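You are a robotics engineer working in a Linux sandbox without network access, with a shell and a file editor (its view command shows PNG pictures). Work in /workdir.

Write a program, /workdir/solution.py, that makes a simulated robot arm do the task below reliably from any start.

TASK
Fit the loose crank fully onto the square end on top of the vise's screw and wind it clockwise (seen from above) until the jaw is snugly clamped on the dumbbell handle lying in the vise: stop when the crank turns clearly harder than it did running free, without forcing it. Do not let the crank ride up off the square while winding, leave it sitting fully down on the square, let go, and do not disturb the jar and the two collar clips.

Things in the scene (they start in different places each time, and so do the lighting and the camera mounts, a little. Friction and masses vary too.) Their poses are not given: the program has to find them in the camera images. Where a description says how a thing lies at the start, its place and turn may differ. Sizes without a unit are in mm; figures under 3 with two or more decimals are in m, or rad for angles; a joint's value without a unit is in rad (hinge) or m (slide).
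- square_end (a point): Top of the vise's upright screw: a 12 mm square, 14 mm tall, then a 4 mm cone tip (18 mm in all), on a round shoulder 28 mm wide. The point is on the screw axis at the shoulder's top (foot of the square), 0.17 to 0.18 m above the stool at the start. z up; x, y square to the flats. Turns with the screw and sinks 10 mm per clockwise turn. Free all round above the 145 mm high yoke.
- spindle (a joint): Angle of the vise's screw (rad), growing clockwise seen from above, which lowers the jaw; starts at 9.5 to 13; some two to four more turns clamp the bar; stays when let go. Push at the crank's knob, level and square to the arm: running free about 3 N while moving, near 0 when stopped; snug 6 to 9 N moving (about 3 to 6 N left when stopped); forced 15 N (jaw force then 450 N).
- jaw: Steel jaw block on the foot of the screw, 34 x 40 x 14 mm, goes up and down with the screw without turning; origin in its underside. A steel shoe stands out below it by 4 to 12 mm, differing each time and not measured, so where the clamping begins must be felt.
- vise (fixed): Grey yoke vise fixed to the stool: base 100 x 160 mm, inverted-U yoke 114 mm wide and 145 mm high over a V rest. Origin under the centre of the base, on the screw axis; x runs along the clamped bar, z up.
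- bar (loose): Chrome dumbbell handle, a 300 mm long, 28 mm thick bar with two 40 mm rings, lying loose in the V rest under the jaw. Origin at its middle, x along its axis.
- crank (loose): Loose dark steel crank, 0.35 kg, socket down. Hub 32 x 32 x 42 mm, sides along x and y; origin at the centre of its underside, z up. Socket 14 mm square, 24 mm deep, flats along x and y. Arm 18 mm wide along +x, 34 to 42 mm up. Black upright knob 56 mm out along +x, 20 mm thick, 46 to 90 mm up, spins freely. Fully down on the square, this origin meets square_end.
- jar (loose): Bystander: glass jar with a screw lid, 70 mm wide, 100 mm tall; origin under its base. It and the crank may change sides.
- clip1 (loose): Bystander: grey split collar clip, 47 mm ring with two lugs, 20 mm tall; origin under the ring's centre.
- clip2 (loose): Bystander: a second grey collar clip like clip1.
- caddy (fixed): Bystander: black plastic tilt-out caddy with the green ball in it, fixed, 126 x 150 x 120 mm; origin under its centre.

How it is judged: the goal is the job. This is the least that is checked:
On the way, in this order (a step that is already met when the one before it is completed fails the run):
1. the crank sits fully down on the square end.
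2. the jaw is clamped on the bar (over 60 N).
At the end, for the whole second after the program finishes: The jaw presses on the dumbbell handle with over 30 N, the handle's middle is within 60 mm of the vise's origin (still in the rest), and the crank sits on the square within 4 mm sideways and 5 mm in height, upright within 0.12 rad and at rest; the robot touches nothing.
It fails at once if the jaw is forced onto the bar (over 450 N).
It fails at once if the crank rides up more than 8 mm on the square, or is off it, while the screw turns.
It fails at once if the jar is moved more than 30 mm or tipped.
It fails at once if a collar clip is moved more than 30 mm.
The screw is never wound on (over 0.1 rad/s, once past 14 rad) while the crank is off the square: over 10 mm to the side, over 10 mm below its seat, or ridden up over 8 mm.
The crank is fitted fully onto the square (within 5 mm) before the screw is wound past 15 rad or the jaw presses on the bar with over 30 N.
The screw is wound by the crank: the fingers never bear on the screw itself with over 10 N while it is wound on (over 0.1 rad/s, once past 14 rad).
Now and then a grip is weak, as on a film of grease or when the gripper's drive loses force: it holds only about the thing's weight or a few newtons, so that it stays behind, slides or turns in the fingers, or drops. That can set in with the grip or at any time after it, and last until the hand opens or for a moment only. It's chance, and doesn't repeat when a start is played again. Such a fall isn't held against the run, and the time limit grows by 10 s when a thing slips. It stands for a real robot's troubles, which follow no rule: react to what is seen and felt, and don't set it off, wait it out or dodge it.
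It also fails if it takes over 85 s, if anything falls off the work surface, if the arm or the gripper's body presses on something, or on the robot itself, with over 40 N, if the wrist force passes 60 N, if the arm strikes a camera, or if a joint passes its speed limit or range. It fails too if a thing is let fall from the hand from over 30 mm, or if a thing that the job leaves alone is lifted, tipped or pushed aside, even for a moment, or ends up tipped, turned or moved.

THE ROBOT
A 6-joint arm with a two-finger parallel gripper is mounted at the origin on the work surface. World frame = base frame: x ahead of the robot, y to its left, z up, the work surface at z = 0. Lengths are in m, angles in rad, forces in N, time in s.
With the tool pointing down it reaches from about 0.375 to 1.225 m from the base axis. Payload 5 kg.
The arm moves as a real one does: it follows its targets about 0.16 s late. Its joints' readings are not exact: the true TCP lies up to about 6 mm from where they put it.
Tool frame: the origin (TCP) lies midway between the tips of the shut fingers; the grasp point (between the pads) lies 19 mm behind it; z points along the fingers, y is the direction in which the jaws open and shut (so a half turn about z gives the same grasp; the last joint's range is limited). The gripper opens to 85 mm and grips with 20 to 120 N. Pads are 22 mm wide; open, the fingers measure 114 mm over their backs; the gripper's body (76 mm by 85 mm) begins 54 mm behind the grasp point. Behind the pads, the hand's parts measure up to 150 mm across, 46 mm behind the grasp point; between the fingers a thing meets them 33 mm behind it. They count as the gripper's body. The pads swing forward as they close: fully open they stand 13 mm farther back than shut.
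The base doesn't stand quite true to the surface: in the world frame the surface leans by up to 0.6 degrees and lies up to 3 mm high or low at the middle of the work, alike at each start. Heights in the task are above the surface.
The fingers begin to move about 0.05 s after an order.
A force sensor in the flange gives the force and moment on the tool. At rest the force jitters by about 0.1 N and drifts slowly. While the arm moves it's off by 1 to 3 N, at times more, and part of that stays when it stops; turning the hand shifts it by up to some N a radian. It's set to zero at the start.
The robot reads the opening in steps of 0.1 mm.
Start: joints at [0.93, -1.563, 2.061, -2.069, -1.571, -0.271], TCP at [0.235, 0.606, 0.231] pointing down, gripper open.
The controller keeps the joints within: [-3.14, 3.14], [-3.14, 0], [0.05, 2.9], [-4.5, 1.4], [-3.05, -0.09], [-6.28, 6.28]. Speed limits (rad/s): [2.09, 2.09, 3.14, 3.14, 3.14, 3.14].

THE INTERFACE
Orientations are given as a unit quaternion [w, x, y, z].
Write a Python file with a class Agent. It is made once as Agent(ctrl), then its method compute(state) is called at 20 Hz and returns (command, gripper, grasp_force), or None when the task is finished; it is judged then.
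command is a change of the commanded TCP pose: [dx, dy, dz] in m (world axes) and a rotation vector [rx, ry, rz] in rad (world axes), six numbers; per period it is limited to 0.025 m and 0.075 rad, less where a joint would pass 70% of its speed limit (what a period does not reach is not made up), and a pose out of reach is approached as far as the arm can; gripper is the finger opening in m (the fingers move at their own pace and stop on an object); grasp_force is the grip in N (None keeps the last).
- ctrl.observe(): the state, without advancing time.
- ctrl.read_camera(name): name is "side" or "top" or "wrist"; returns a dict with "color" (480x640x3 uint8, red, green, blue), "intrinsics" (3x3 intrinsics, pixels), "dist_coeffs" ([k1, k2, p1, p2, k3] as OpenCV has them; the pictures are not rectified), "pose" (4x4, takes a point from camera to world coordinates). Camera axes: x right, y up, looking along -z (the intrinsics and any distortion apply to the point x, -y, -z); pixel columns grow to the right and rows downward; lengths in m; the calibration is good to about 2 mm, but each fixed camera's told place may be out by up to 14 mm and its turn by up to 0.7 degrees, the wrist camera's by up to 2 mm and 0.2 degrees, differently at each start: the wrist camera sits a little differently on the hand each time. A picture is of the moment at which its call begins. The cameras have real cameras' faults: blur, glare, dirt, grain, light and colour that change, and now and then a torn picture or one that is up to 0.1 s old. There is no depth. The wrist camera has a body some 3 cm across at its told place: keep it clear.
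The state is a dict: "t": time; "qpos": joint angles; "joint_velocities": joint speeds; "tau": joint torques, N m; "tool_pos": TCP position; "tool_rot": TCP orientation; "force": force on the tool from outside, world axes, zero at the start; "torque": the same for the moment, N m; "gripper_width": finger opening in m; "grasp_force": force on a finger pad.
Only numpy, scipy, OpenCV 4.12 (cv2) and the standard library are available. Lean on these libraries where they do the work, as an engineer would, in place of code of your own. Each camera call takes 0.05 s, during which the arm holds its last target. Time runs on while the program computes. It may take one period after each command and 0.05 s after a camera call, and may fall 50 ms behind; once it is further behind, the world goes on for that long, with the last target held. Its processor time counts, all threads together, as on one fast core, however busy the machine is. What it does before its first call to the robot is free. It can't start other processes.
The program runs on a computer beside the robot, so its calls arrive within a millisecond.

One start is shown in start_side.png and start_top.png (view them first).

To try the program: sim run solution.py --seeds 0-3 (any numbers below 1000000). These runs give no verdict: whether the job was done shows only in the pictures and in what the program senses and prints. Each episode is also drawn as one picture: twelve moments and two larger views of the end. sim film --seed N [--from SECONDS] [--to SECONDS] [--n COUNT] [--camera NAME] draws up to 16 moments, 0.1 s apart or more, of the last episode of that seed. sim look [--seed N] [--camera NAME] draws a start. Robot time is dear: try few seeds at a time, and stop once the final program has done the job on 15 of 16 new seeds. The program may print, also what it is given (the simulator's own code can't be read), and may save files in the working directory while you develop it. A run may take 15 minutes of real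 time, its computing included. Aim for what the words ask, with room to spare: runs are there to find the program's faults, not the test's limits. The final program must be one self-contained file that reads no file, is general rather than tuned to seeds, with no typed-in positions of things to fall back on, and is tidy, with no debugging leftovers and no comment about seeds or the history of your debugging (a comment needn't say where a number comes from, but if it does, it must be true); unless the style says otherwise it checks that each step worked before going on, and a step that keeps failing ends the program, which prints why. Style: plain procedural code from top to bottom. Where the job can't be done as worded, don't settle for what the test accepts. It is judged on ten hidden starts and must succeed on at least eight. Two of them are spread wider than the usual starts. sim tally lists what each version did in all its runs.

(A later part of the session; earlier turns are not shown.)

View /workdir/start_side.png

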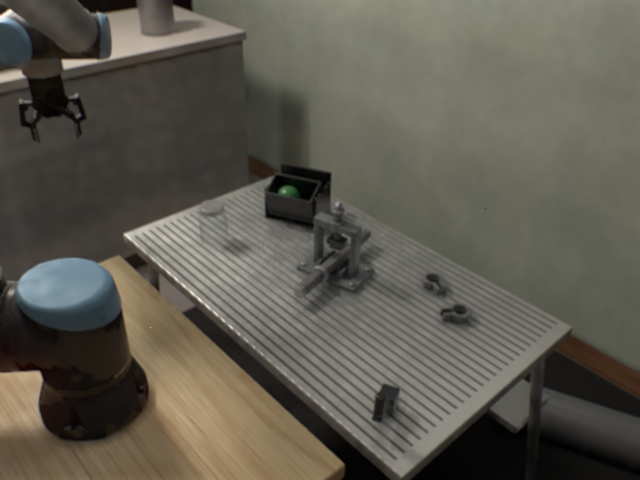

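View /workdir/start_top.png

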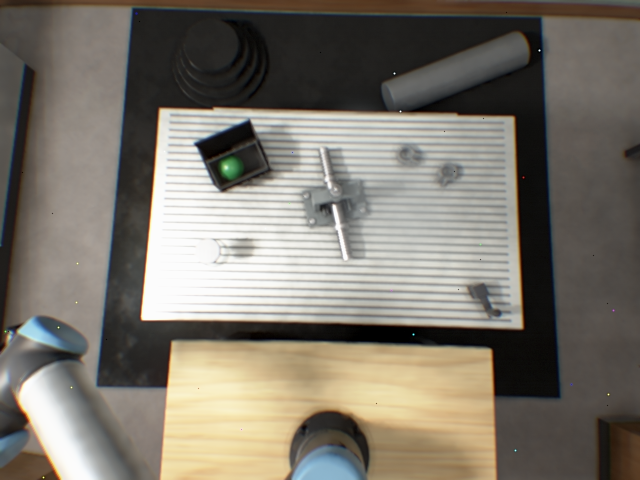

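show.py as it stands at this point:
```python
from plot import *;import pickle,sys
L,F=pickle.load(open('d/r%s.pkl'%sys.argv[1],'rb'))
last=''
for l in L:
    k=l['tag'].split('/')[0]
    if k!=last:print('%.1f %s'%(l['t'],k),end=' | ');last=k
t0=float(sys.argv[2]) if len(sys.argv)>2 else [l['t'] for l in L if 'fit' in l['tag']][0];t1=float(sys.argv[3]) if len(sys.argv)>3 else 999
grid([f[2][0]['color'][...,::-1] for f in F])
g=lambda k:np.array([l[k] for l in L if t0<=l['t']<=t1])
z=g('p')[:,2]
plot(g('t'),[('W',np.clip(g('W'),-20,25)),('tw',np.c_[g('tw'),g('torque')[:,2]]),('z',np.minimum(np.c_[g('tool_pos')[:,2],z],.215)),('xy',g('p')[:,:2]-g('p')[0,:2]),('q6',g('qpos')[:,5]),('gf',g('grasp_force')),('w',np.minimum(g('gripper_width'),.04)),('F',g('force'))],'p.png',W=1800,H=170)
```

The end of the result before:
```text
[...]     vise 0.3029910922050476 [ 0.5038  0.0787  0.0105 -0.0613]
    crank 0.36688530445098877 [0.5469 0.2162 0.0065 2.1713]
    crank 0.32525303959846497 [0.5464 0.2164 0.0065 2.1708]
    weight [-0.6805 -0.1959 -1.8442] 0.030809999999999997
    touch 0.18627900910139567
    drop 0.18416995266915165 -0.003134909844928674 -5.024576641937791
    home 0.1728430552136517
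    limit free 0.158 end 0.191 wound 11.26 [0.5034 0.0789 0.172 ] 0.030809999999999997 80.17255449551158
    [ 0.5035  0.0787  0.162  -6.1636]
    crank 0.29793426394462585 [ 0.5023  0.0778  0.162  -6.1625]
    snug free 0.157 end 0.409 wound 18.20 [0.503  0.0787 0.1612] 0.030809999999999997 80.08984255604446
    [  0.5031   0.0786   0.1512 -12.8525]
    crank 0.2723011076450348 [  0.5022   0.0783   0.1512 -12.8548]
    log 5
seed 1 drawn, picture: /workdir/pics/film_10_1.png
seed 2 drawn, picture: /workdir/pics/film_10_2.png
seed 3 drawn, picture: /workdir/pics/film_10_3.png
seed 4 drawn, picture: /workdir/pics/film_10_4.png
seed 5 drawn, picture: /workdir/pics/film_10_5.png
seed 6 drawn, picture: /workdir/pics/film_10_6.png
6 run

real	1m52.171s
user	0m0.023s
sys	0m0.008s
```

```bash
cd /workdir; python3 show.py 1; cp m.png m1.png; cp p.png p1.png; python3 show.py 4
```

View /workdir/m1.png

View /workdir/p1.png

View /workdir/m.png

```text
0.0 find_vise | 5.9 find_crank | 8.6 grasp | 10.5 move | 11.3 glide | 13.7 move | 14.4 fit | 20.8  | 0.0 find_vise | 14.7 find_crank | 18.2 grasp | 20.2 move | 20.9 glide | 23.4 move | 24.1 fit | 34.4 wind | 43.0 release | 44.1 move | 51.3 grasp | 53.1 wind | 53.9 release | 55.0 move | 55.7  |
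```

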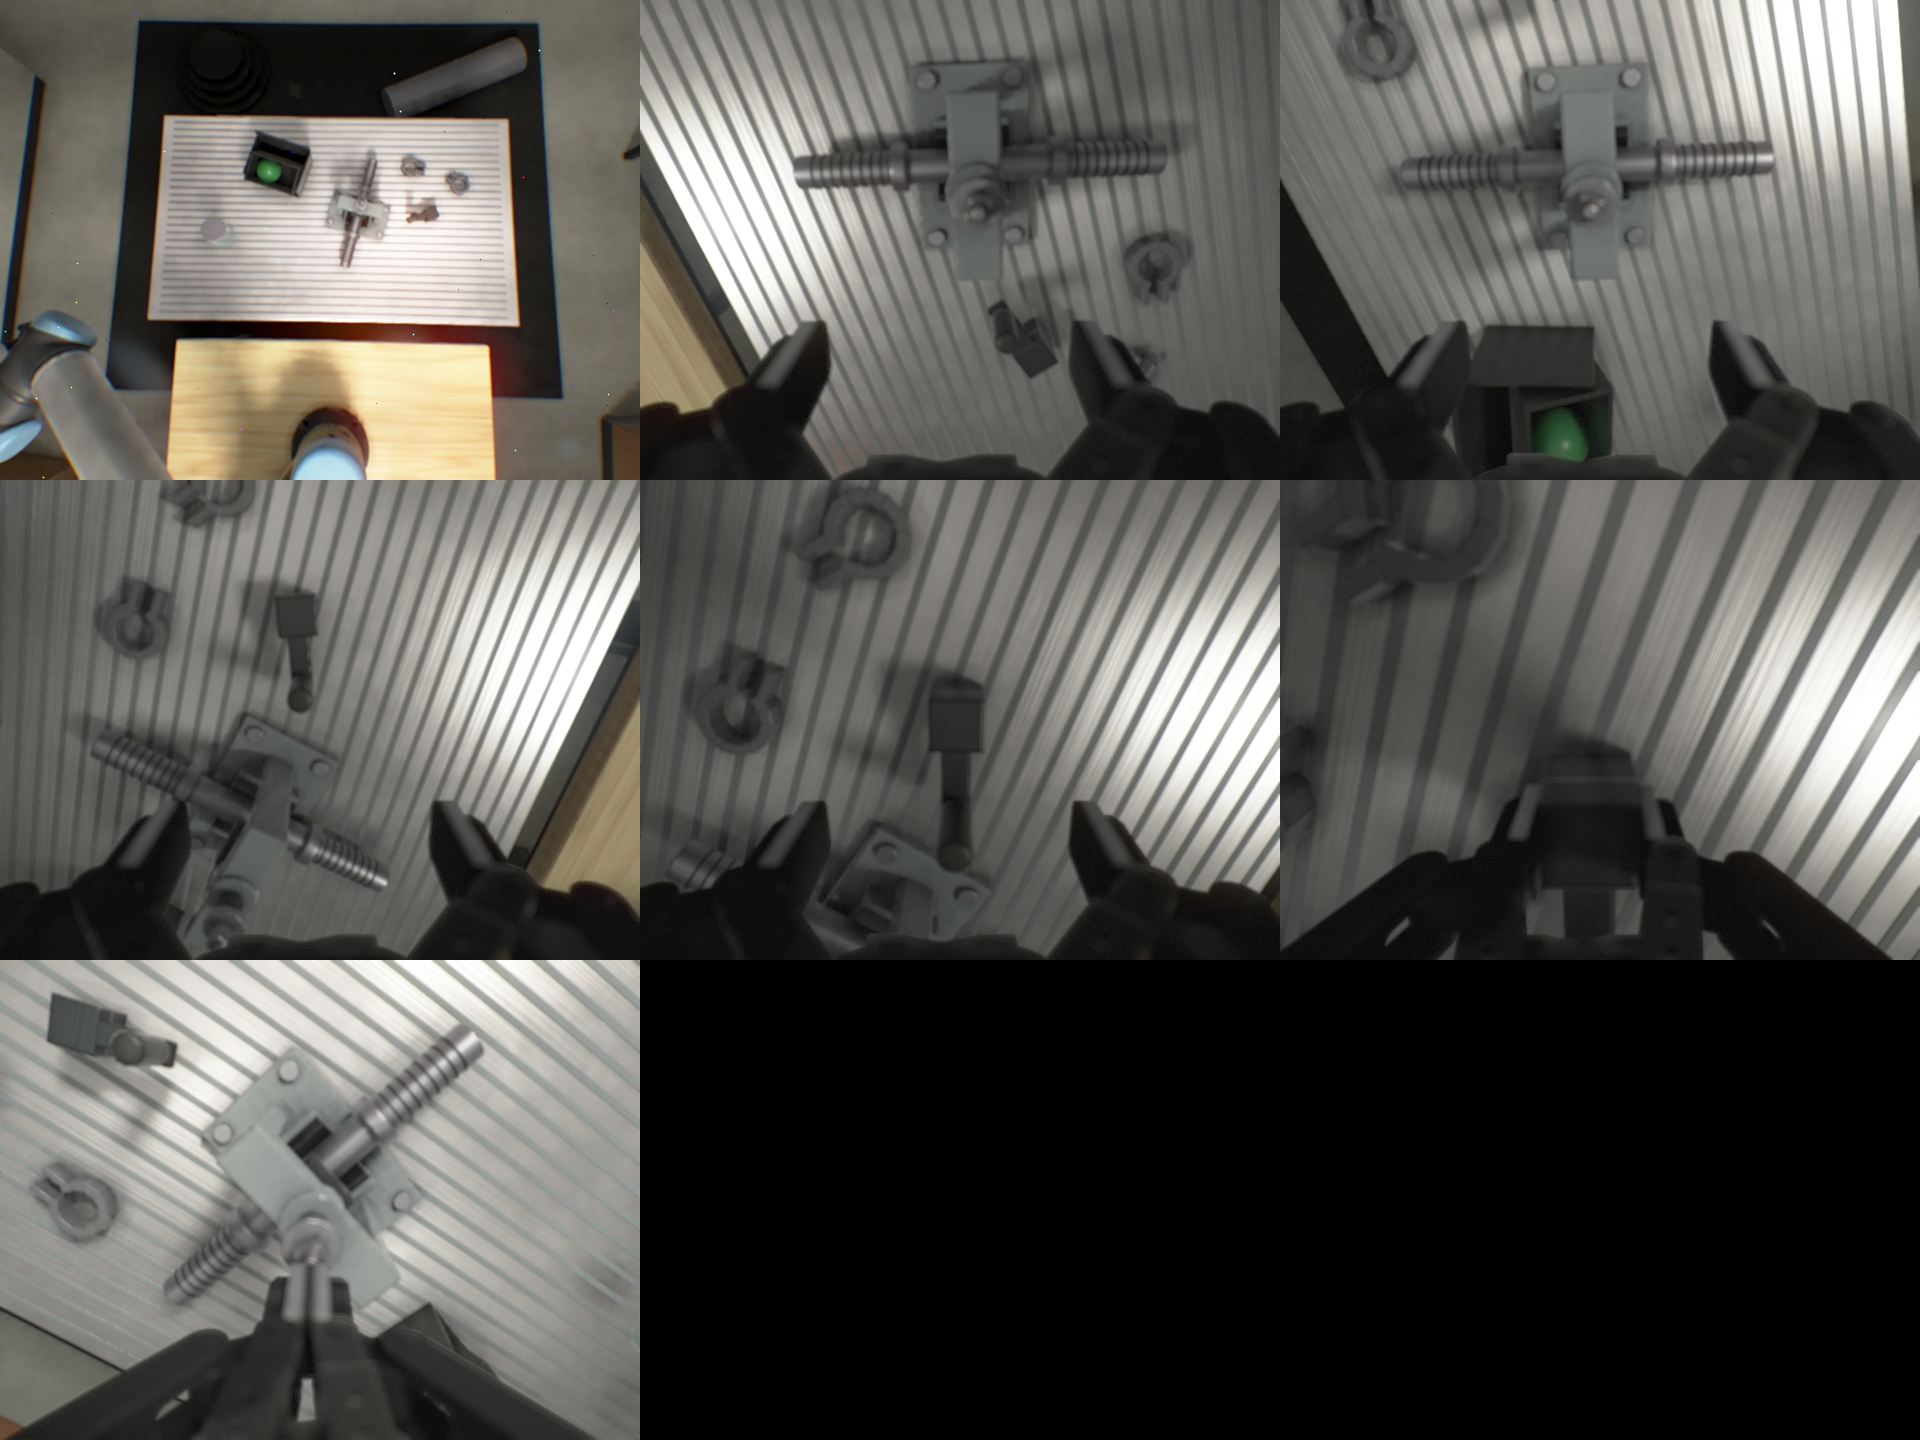

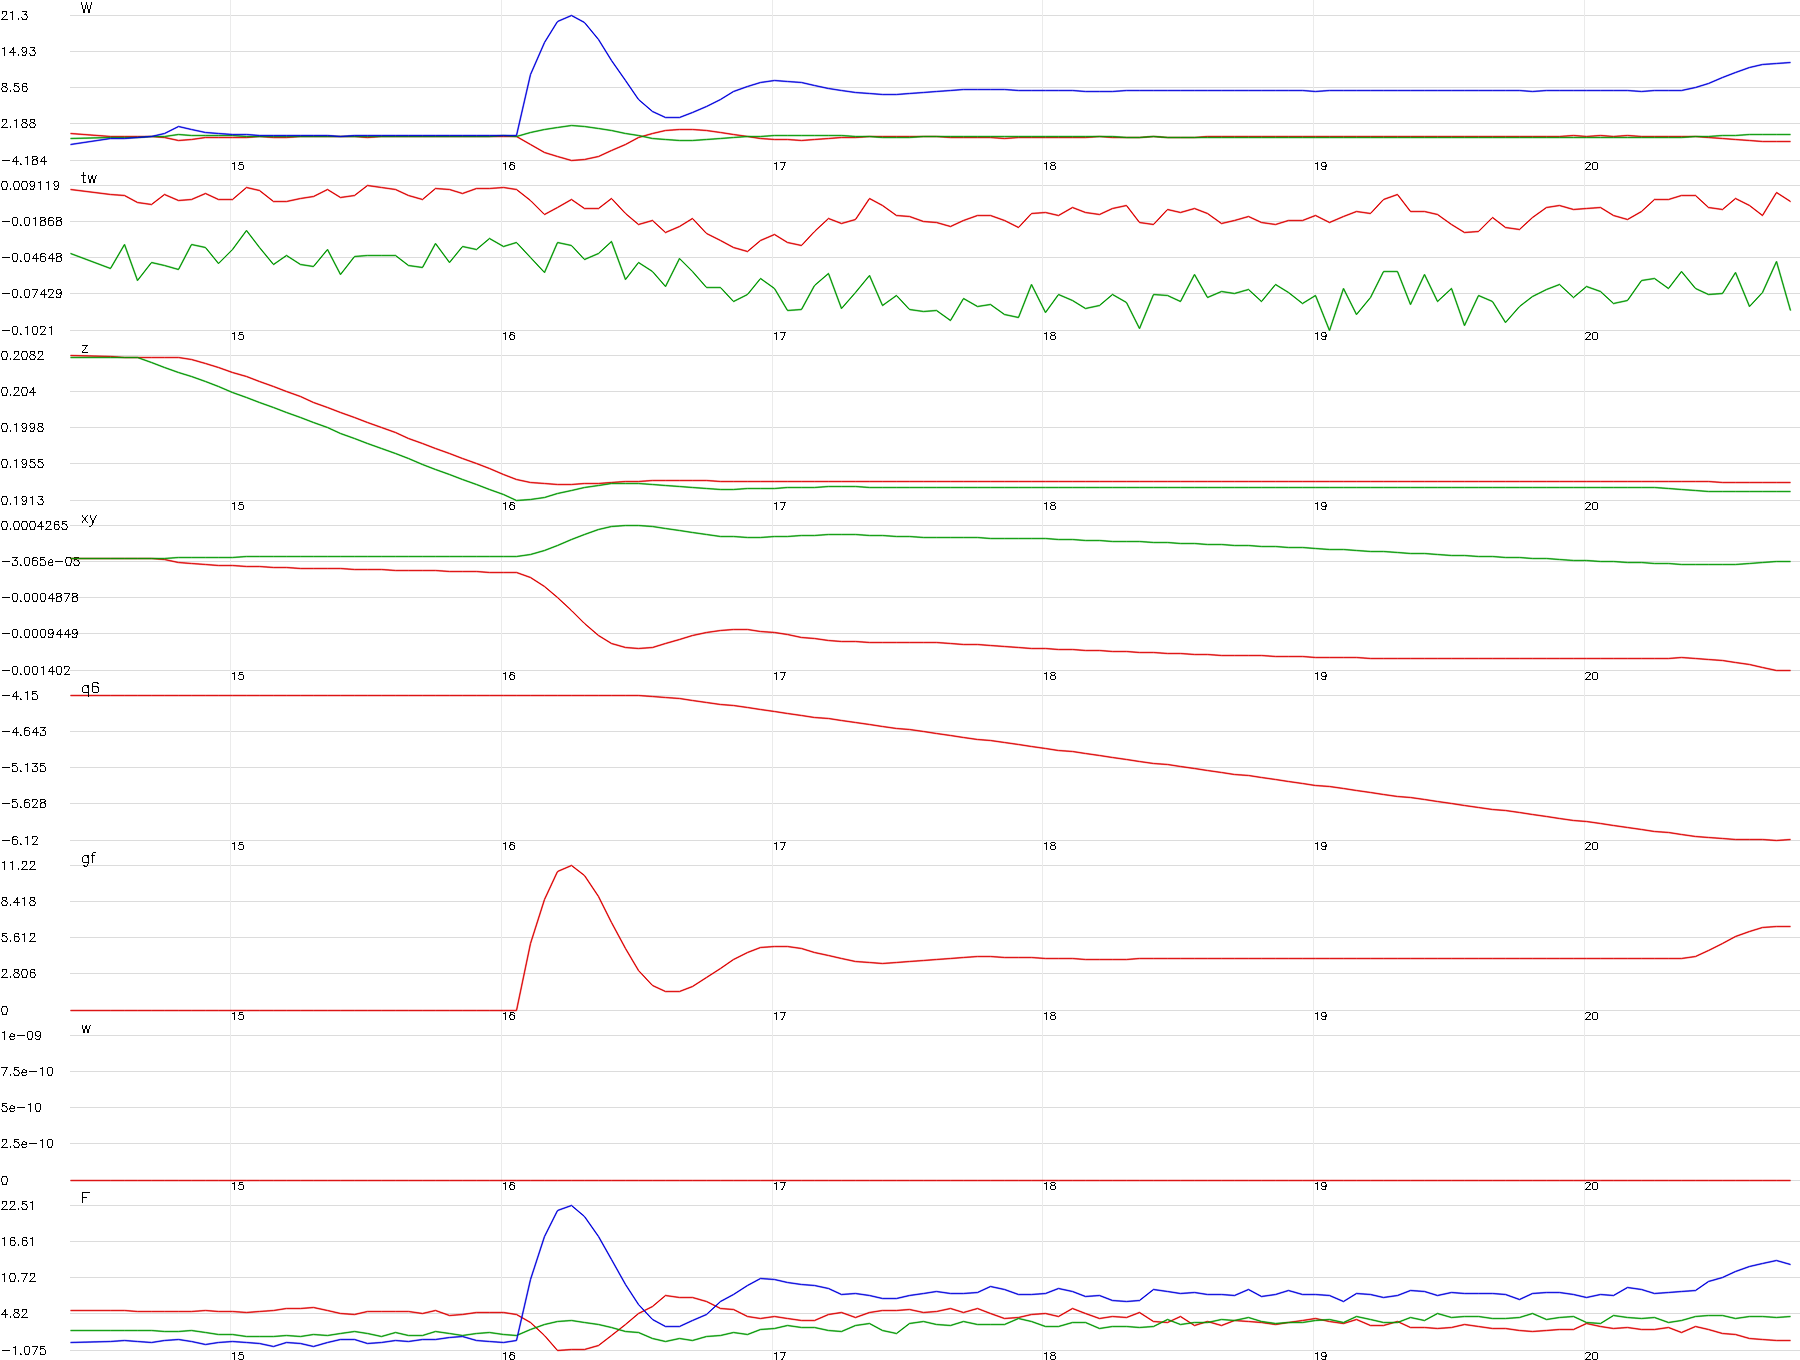

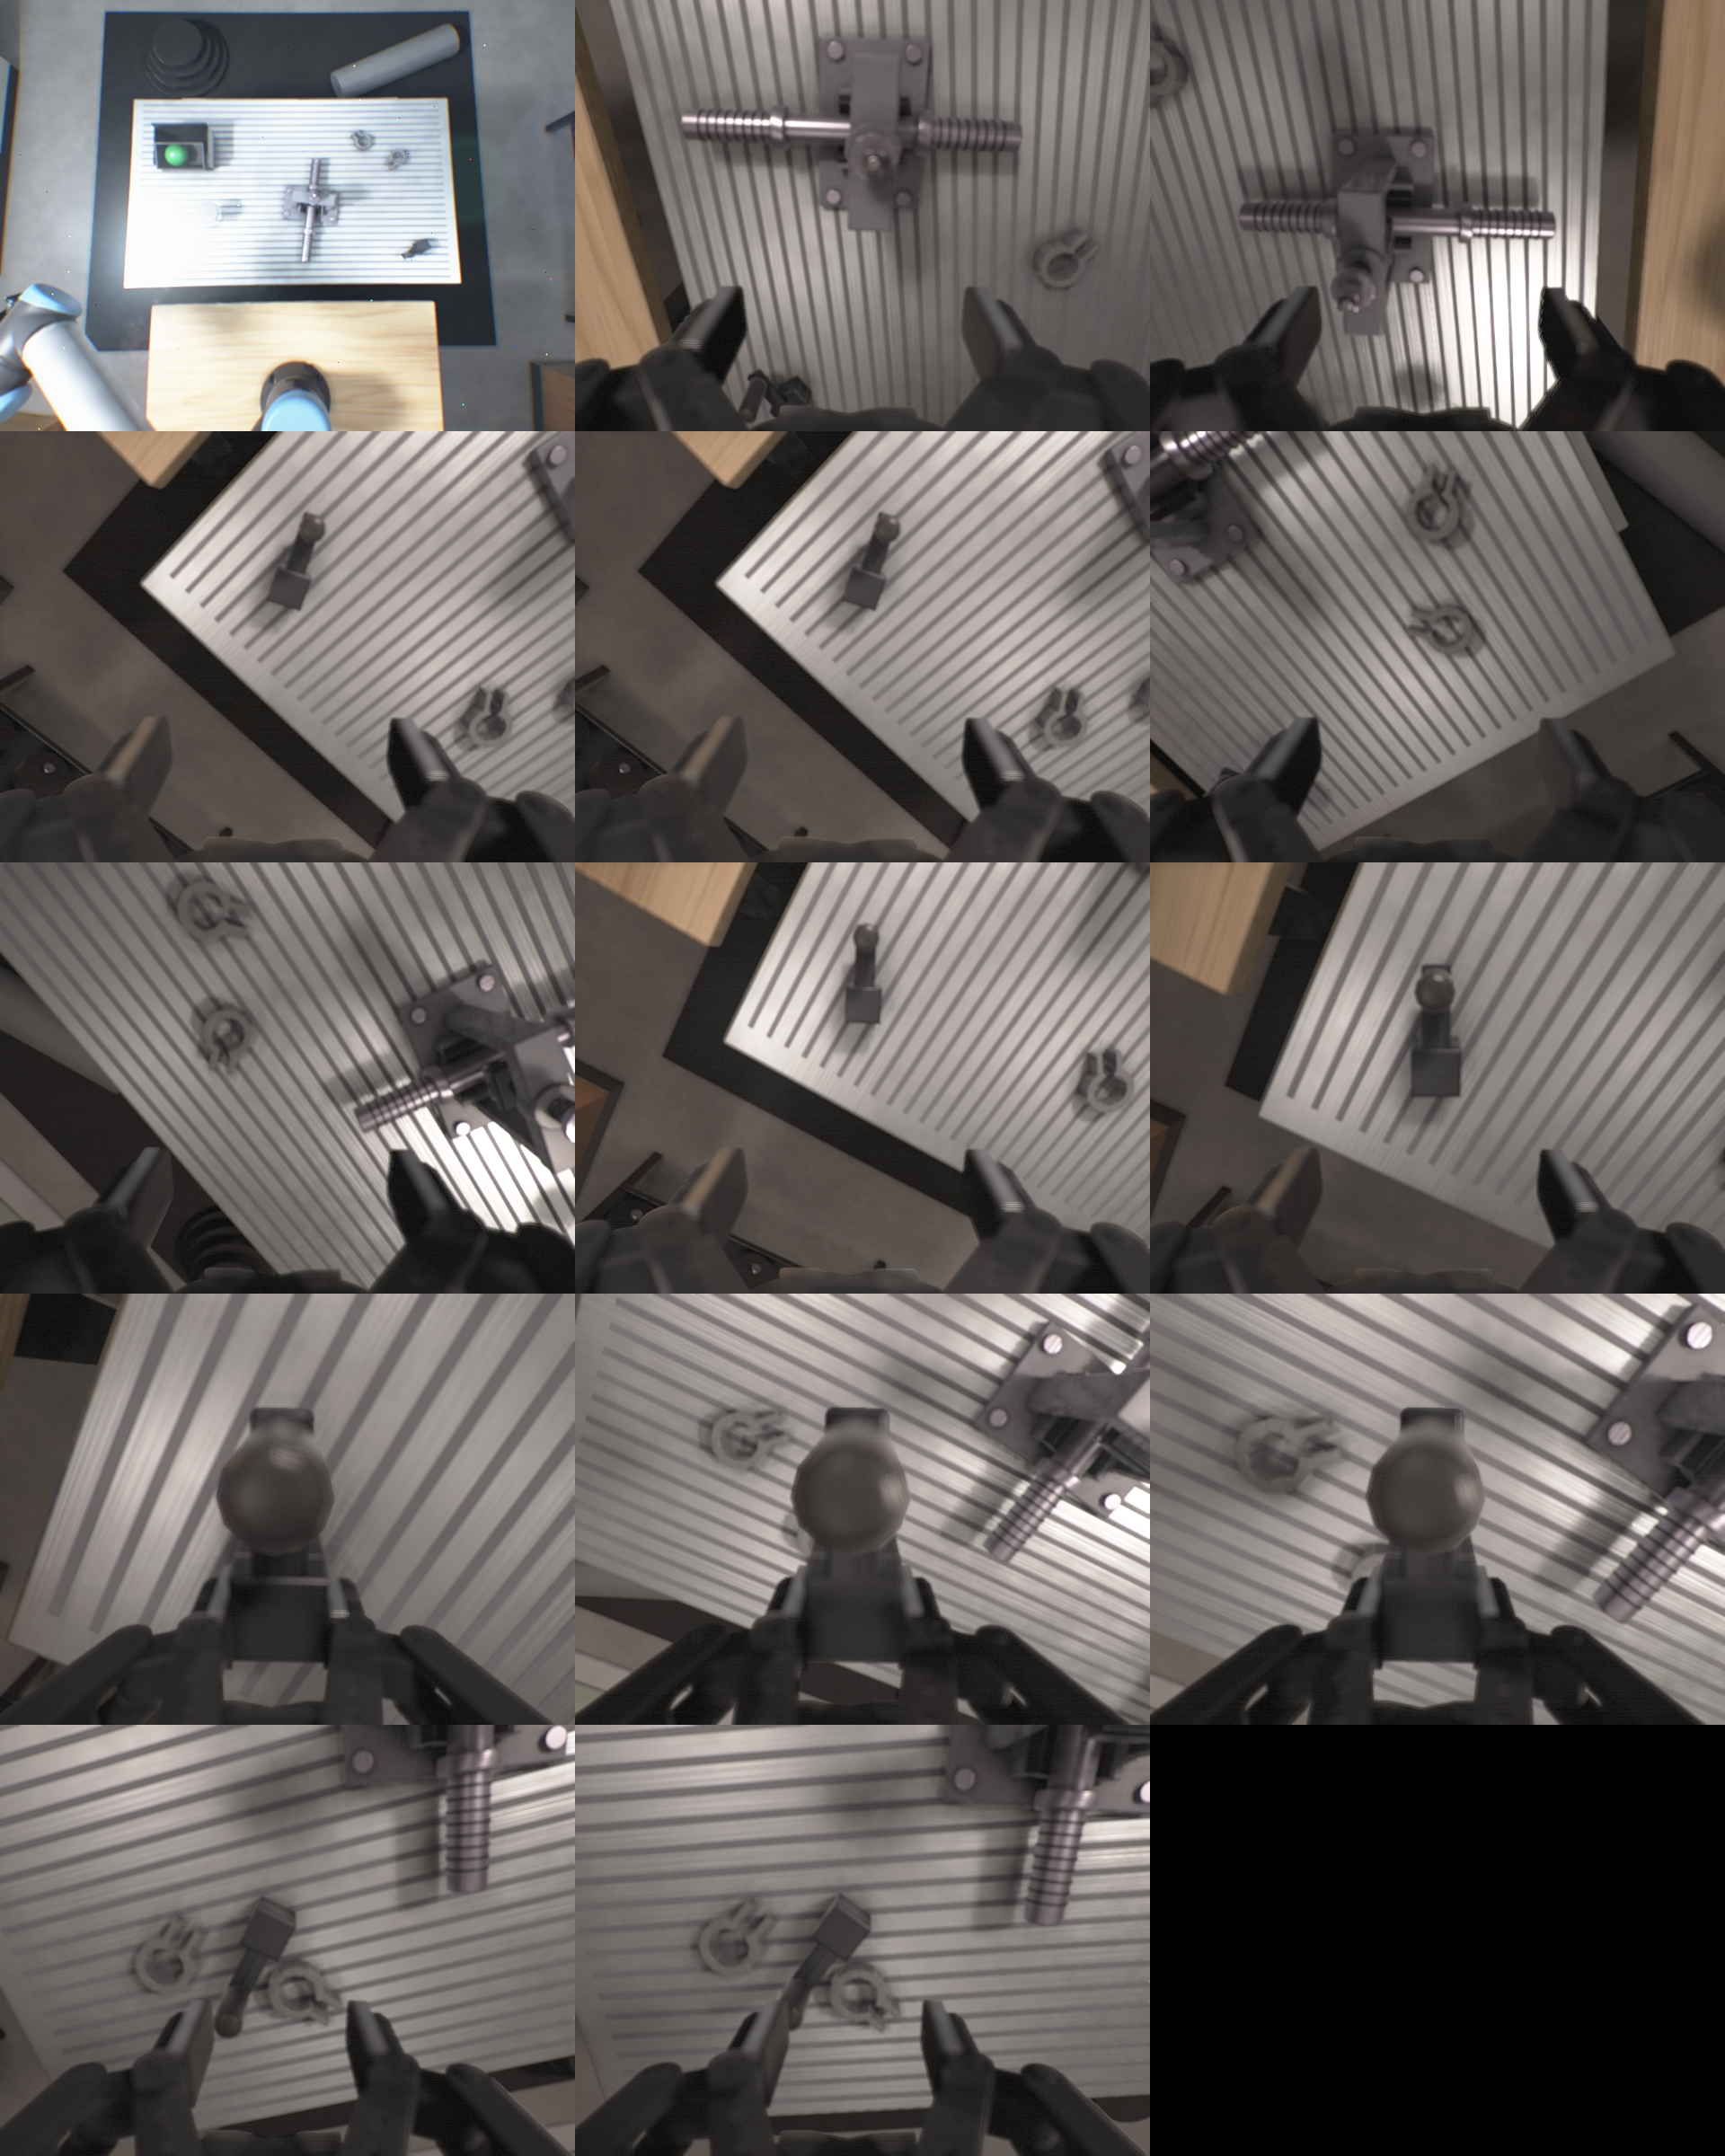

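```bash
cd /workdir; cat > col.py <<'E'

def job(arm):
    vises, cranks = survey(look(arm, "top"))
    guess=vises[0];yaw=guess[3]+np.pi/2
    for side in (0,np.pi):
        yield from move(arm, behind(guess, TRAVEL_HEIGHT, yaw + side, 0.03), yaw + side);look(arm)
    yaw = grasp_yaw(arm, cranks[0], guess)
    yield from move(arm, behind(cranks[0], TRAVEL_HEIGHT, yaw, 0.04), yaw);look(arm)
E
cat solution.py col.py dbg.py > c.py; for s in 2 11-13 18-19 29 32 39 45 47 59 68; do sim run c.py --seeds $s | grep -E 'log|ran|stopped' | tr '\n' ' '; echo; done; ls d
```

```text
seed 2: ran (11.06 s, 0.06 s of it while the program computed)     log 6 
seed 11: ran (8.31 s, 0.06 s of it while the program computed)     log 8 seed 12: ran (8.17 s, 0.07 s of it while the program computed)     log 9 seed 13: ran (8.41 s, 0.06 s of it while the program computed)     log 7 
seed 18: ran (8.42 s, 0.07 s of it while the program computed)     log 11 seed 19: ran (8.02 s, 0.07 s of it while the program computed)     log 10 
seed 29: ran (9.27 s, 0.07 s of it while the program computed)     log 12 
seed 32: ran (8.41 s, 0.06 s of it while the program computed)     log 13 
seed 39: ran (8.91 s, 0.06 s of it while the program computed)     log 14 
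seed 45: ran (11.37 s, 0.07 s of it while the program computed)     log 15 
seed 47: ran (8.42 s, 0.07 s of it while the program computed)     log 16 
seed 59: ran (8.02 s, 0.07 s of it while the program computed)     log 17 
seed 68: ran (8.22 s, 0.07 s of it while the program computed)     log 18 
ex1.pkl
ex2.pkl
r0.pkl
r1.pkl
r10.pkl
r11.pkl
r12.pkl
r13.pkl
r14.pkl
r15.pkl
r16.pkl
r17.pkl
r18.pkl
r2.pkl
r3.pkl
r4.pkl
r5.pkl
r6.pkl
r7.pkl
r8.pkl
r9.pkl
start_0.pkl
```

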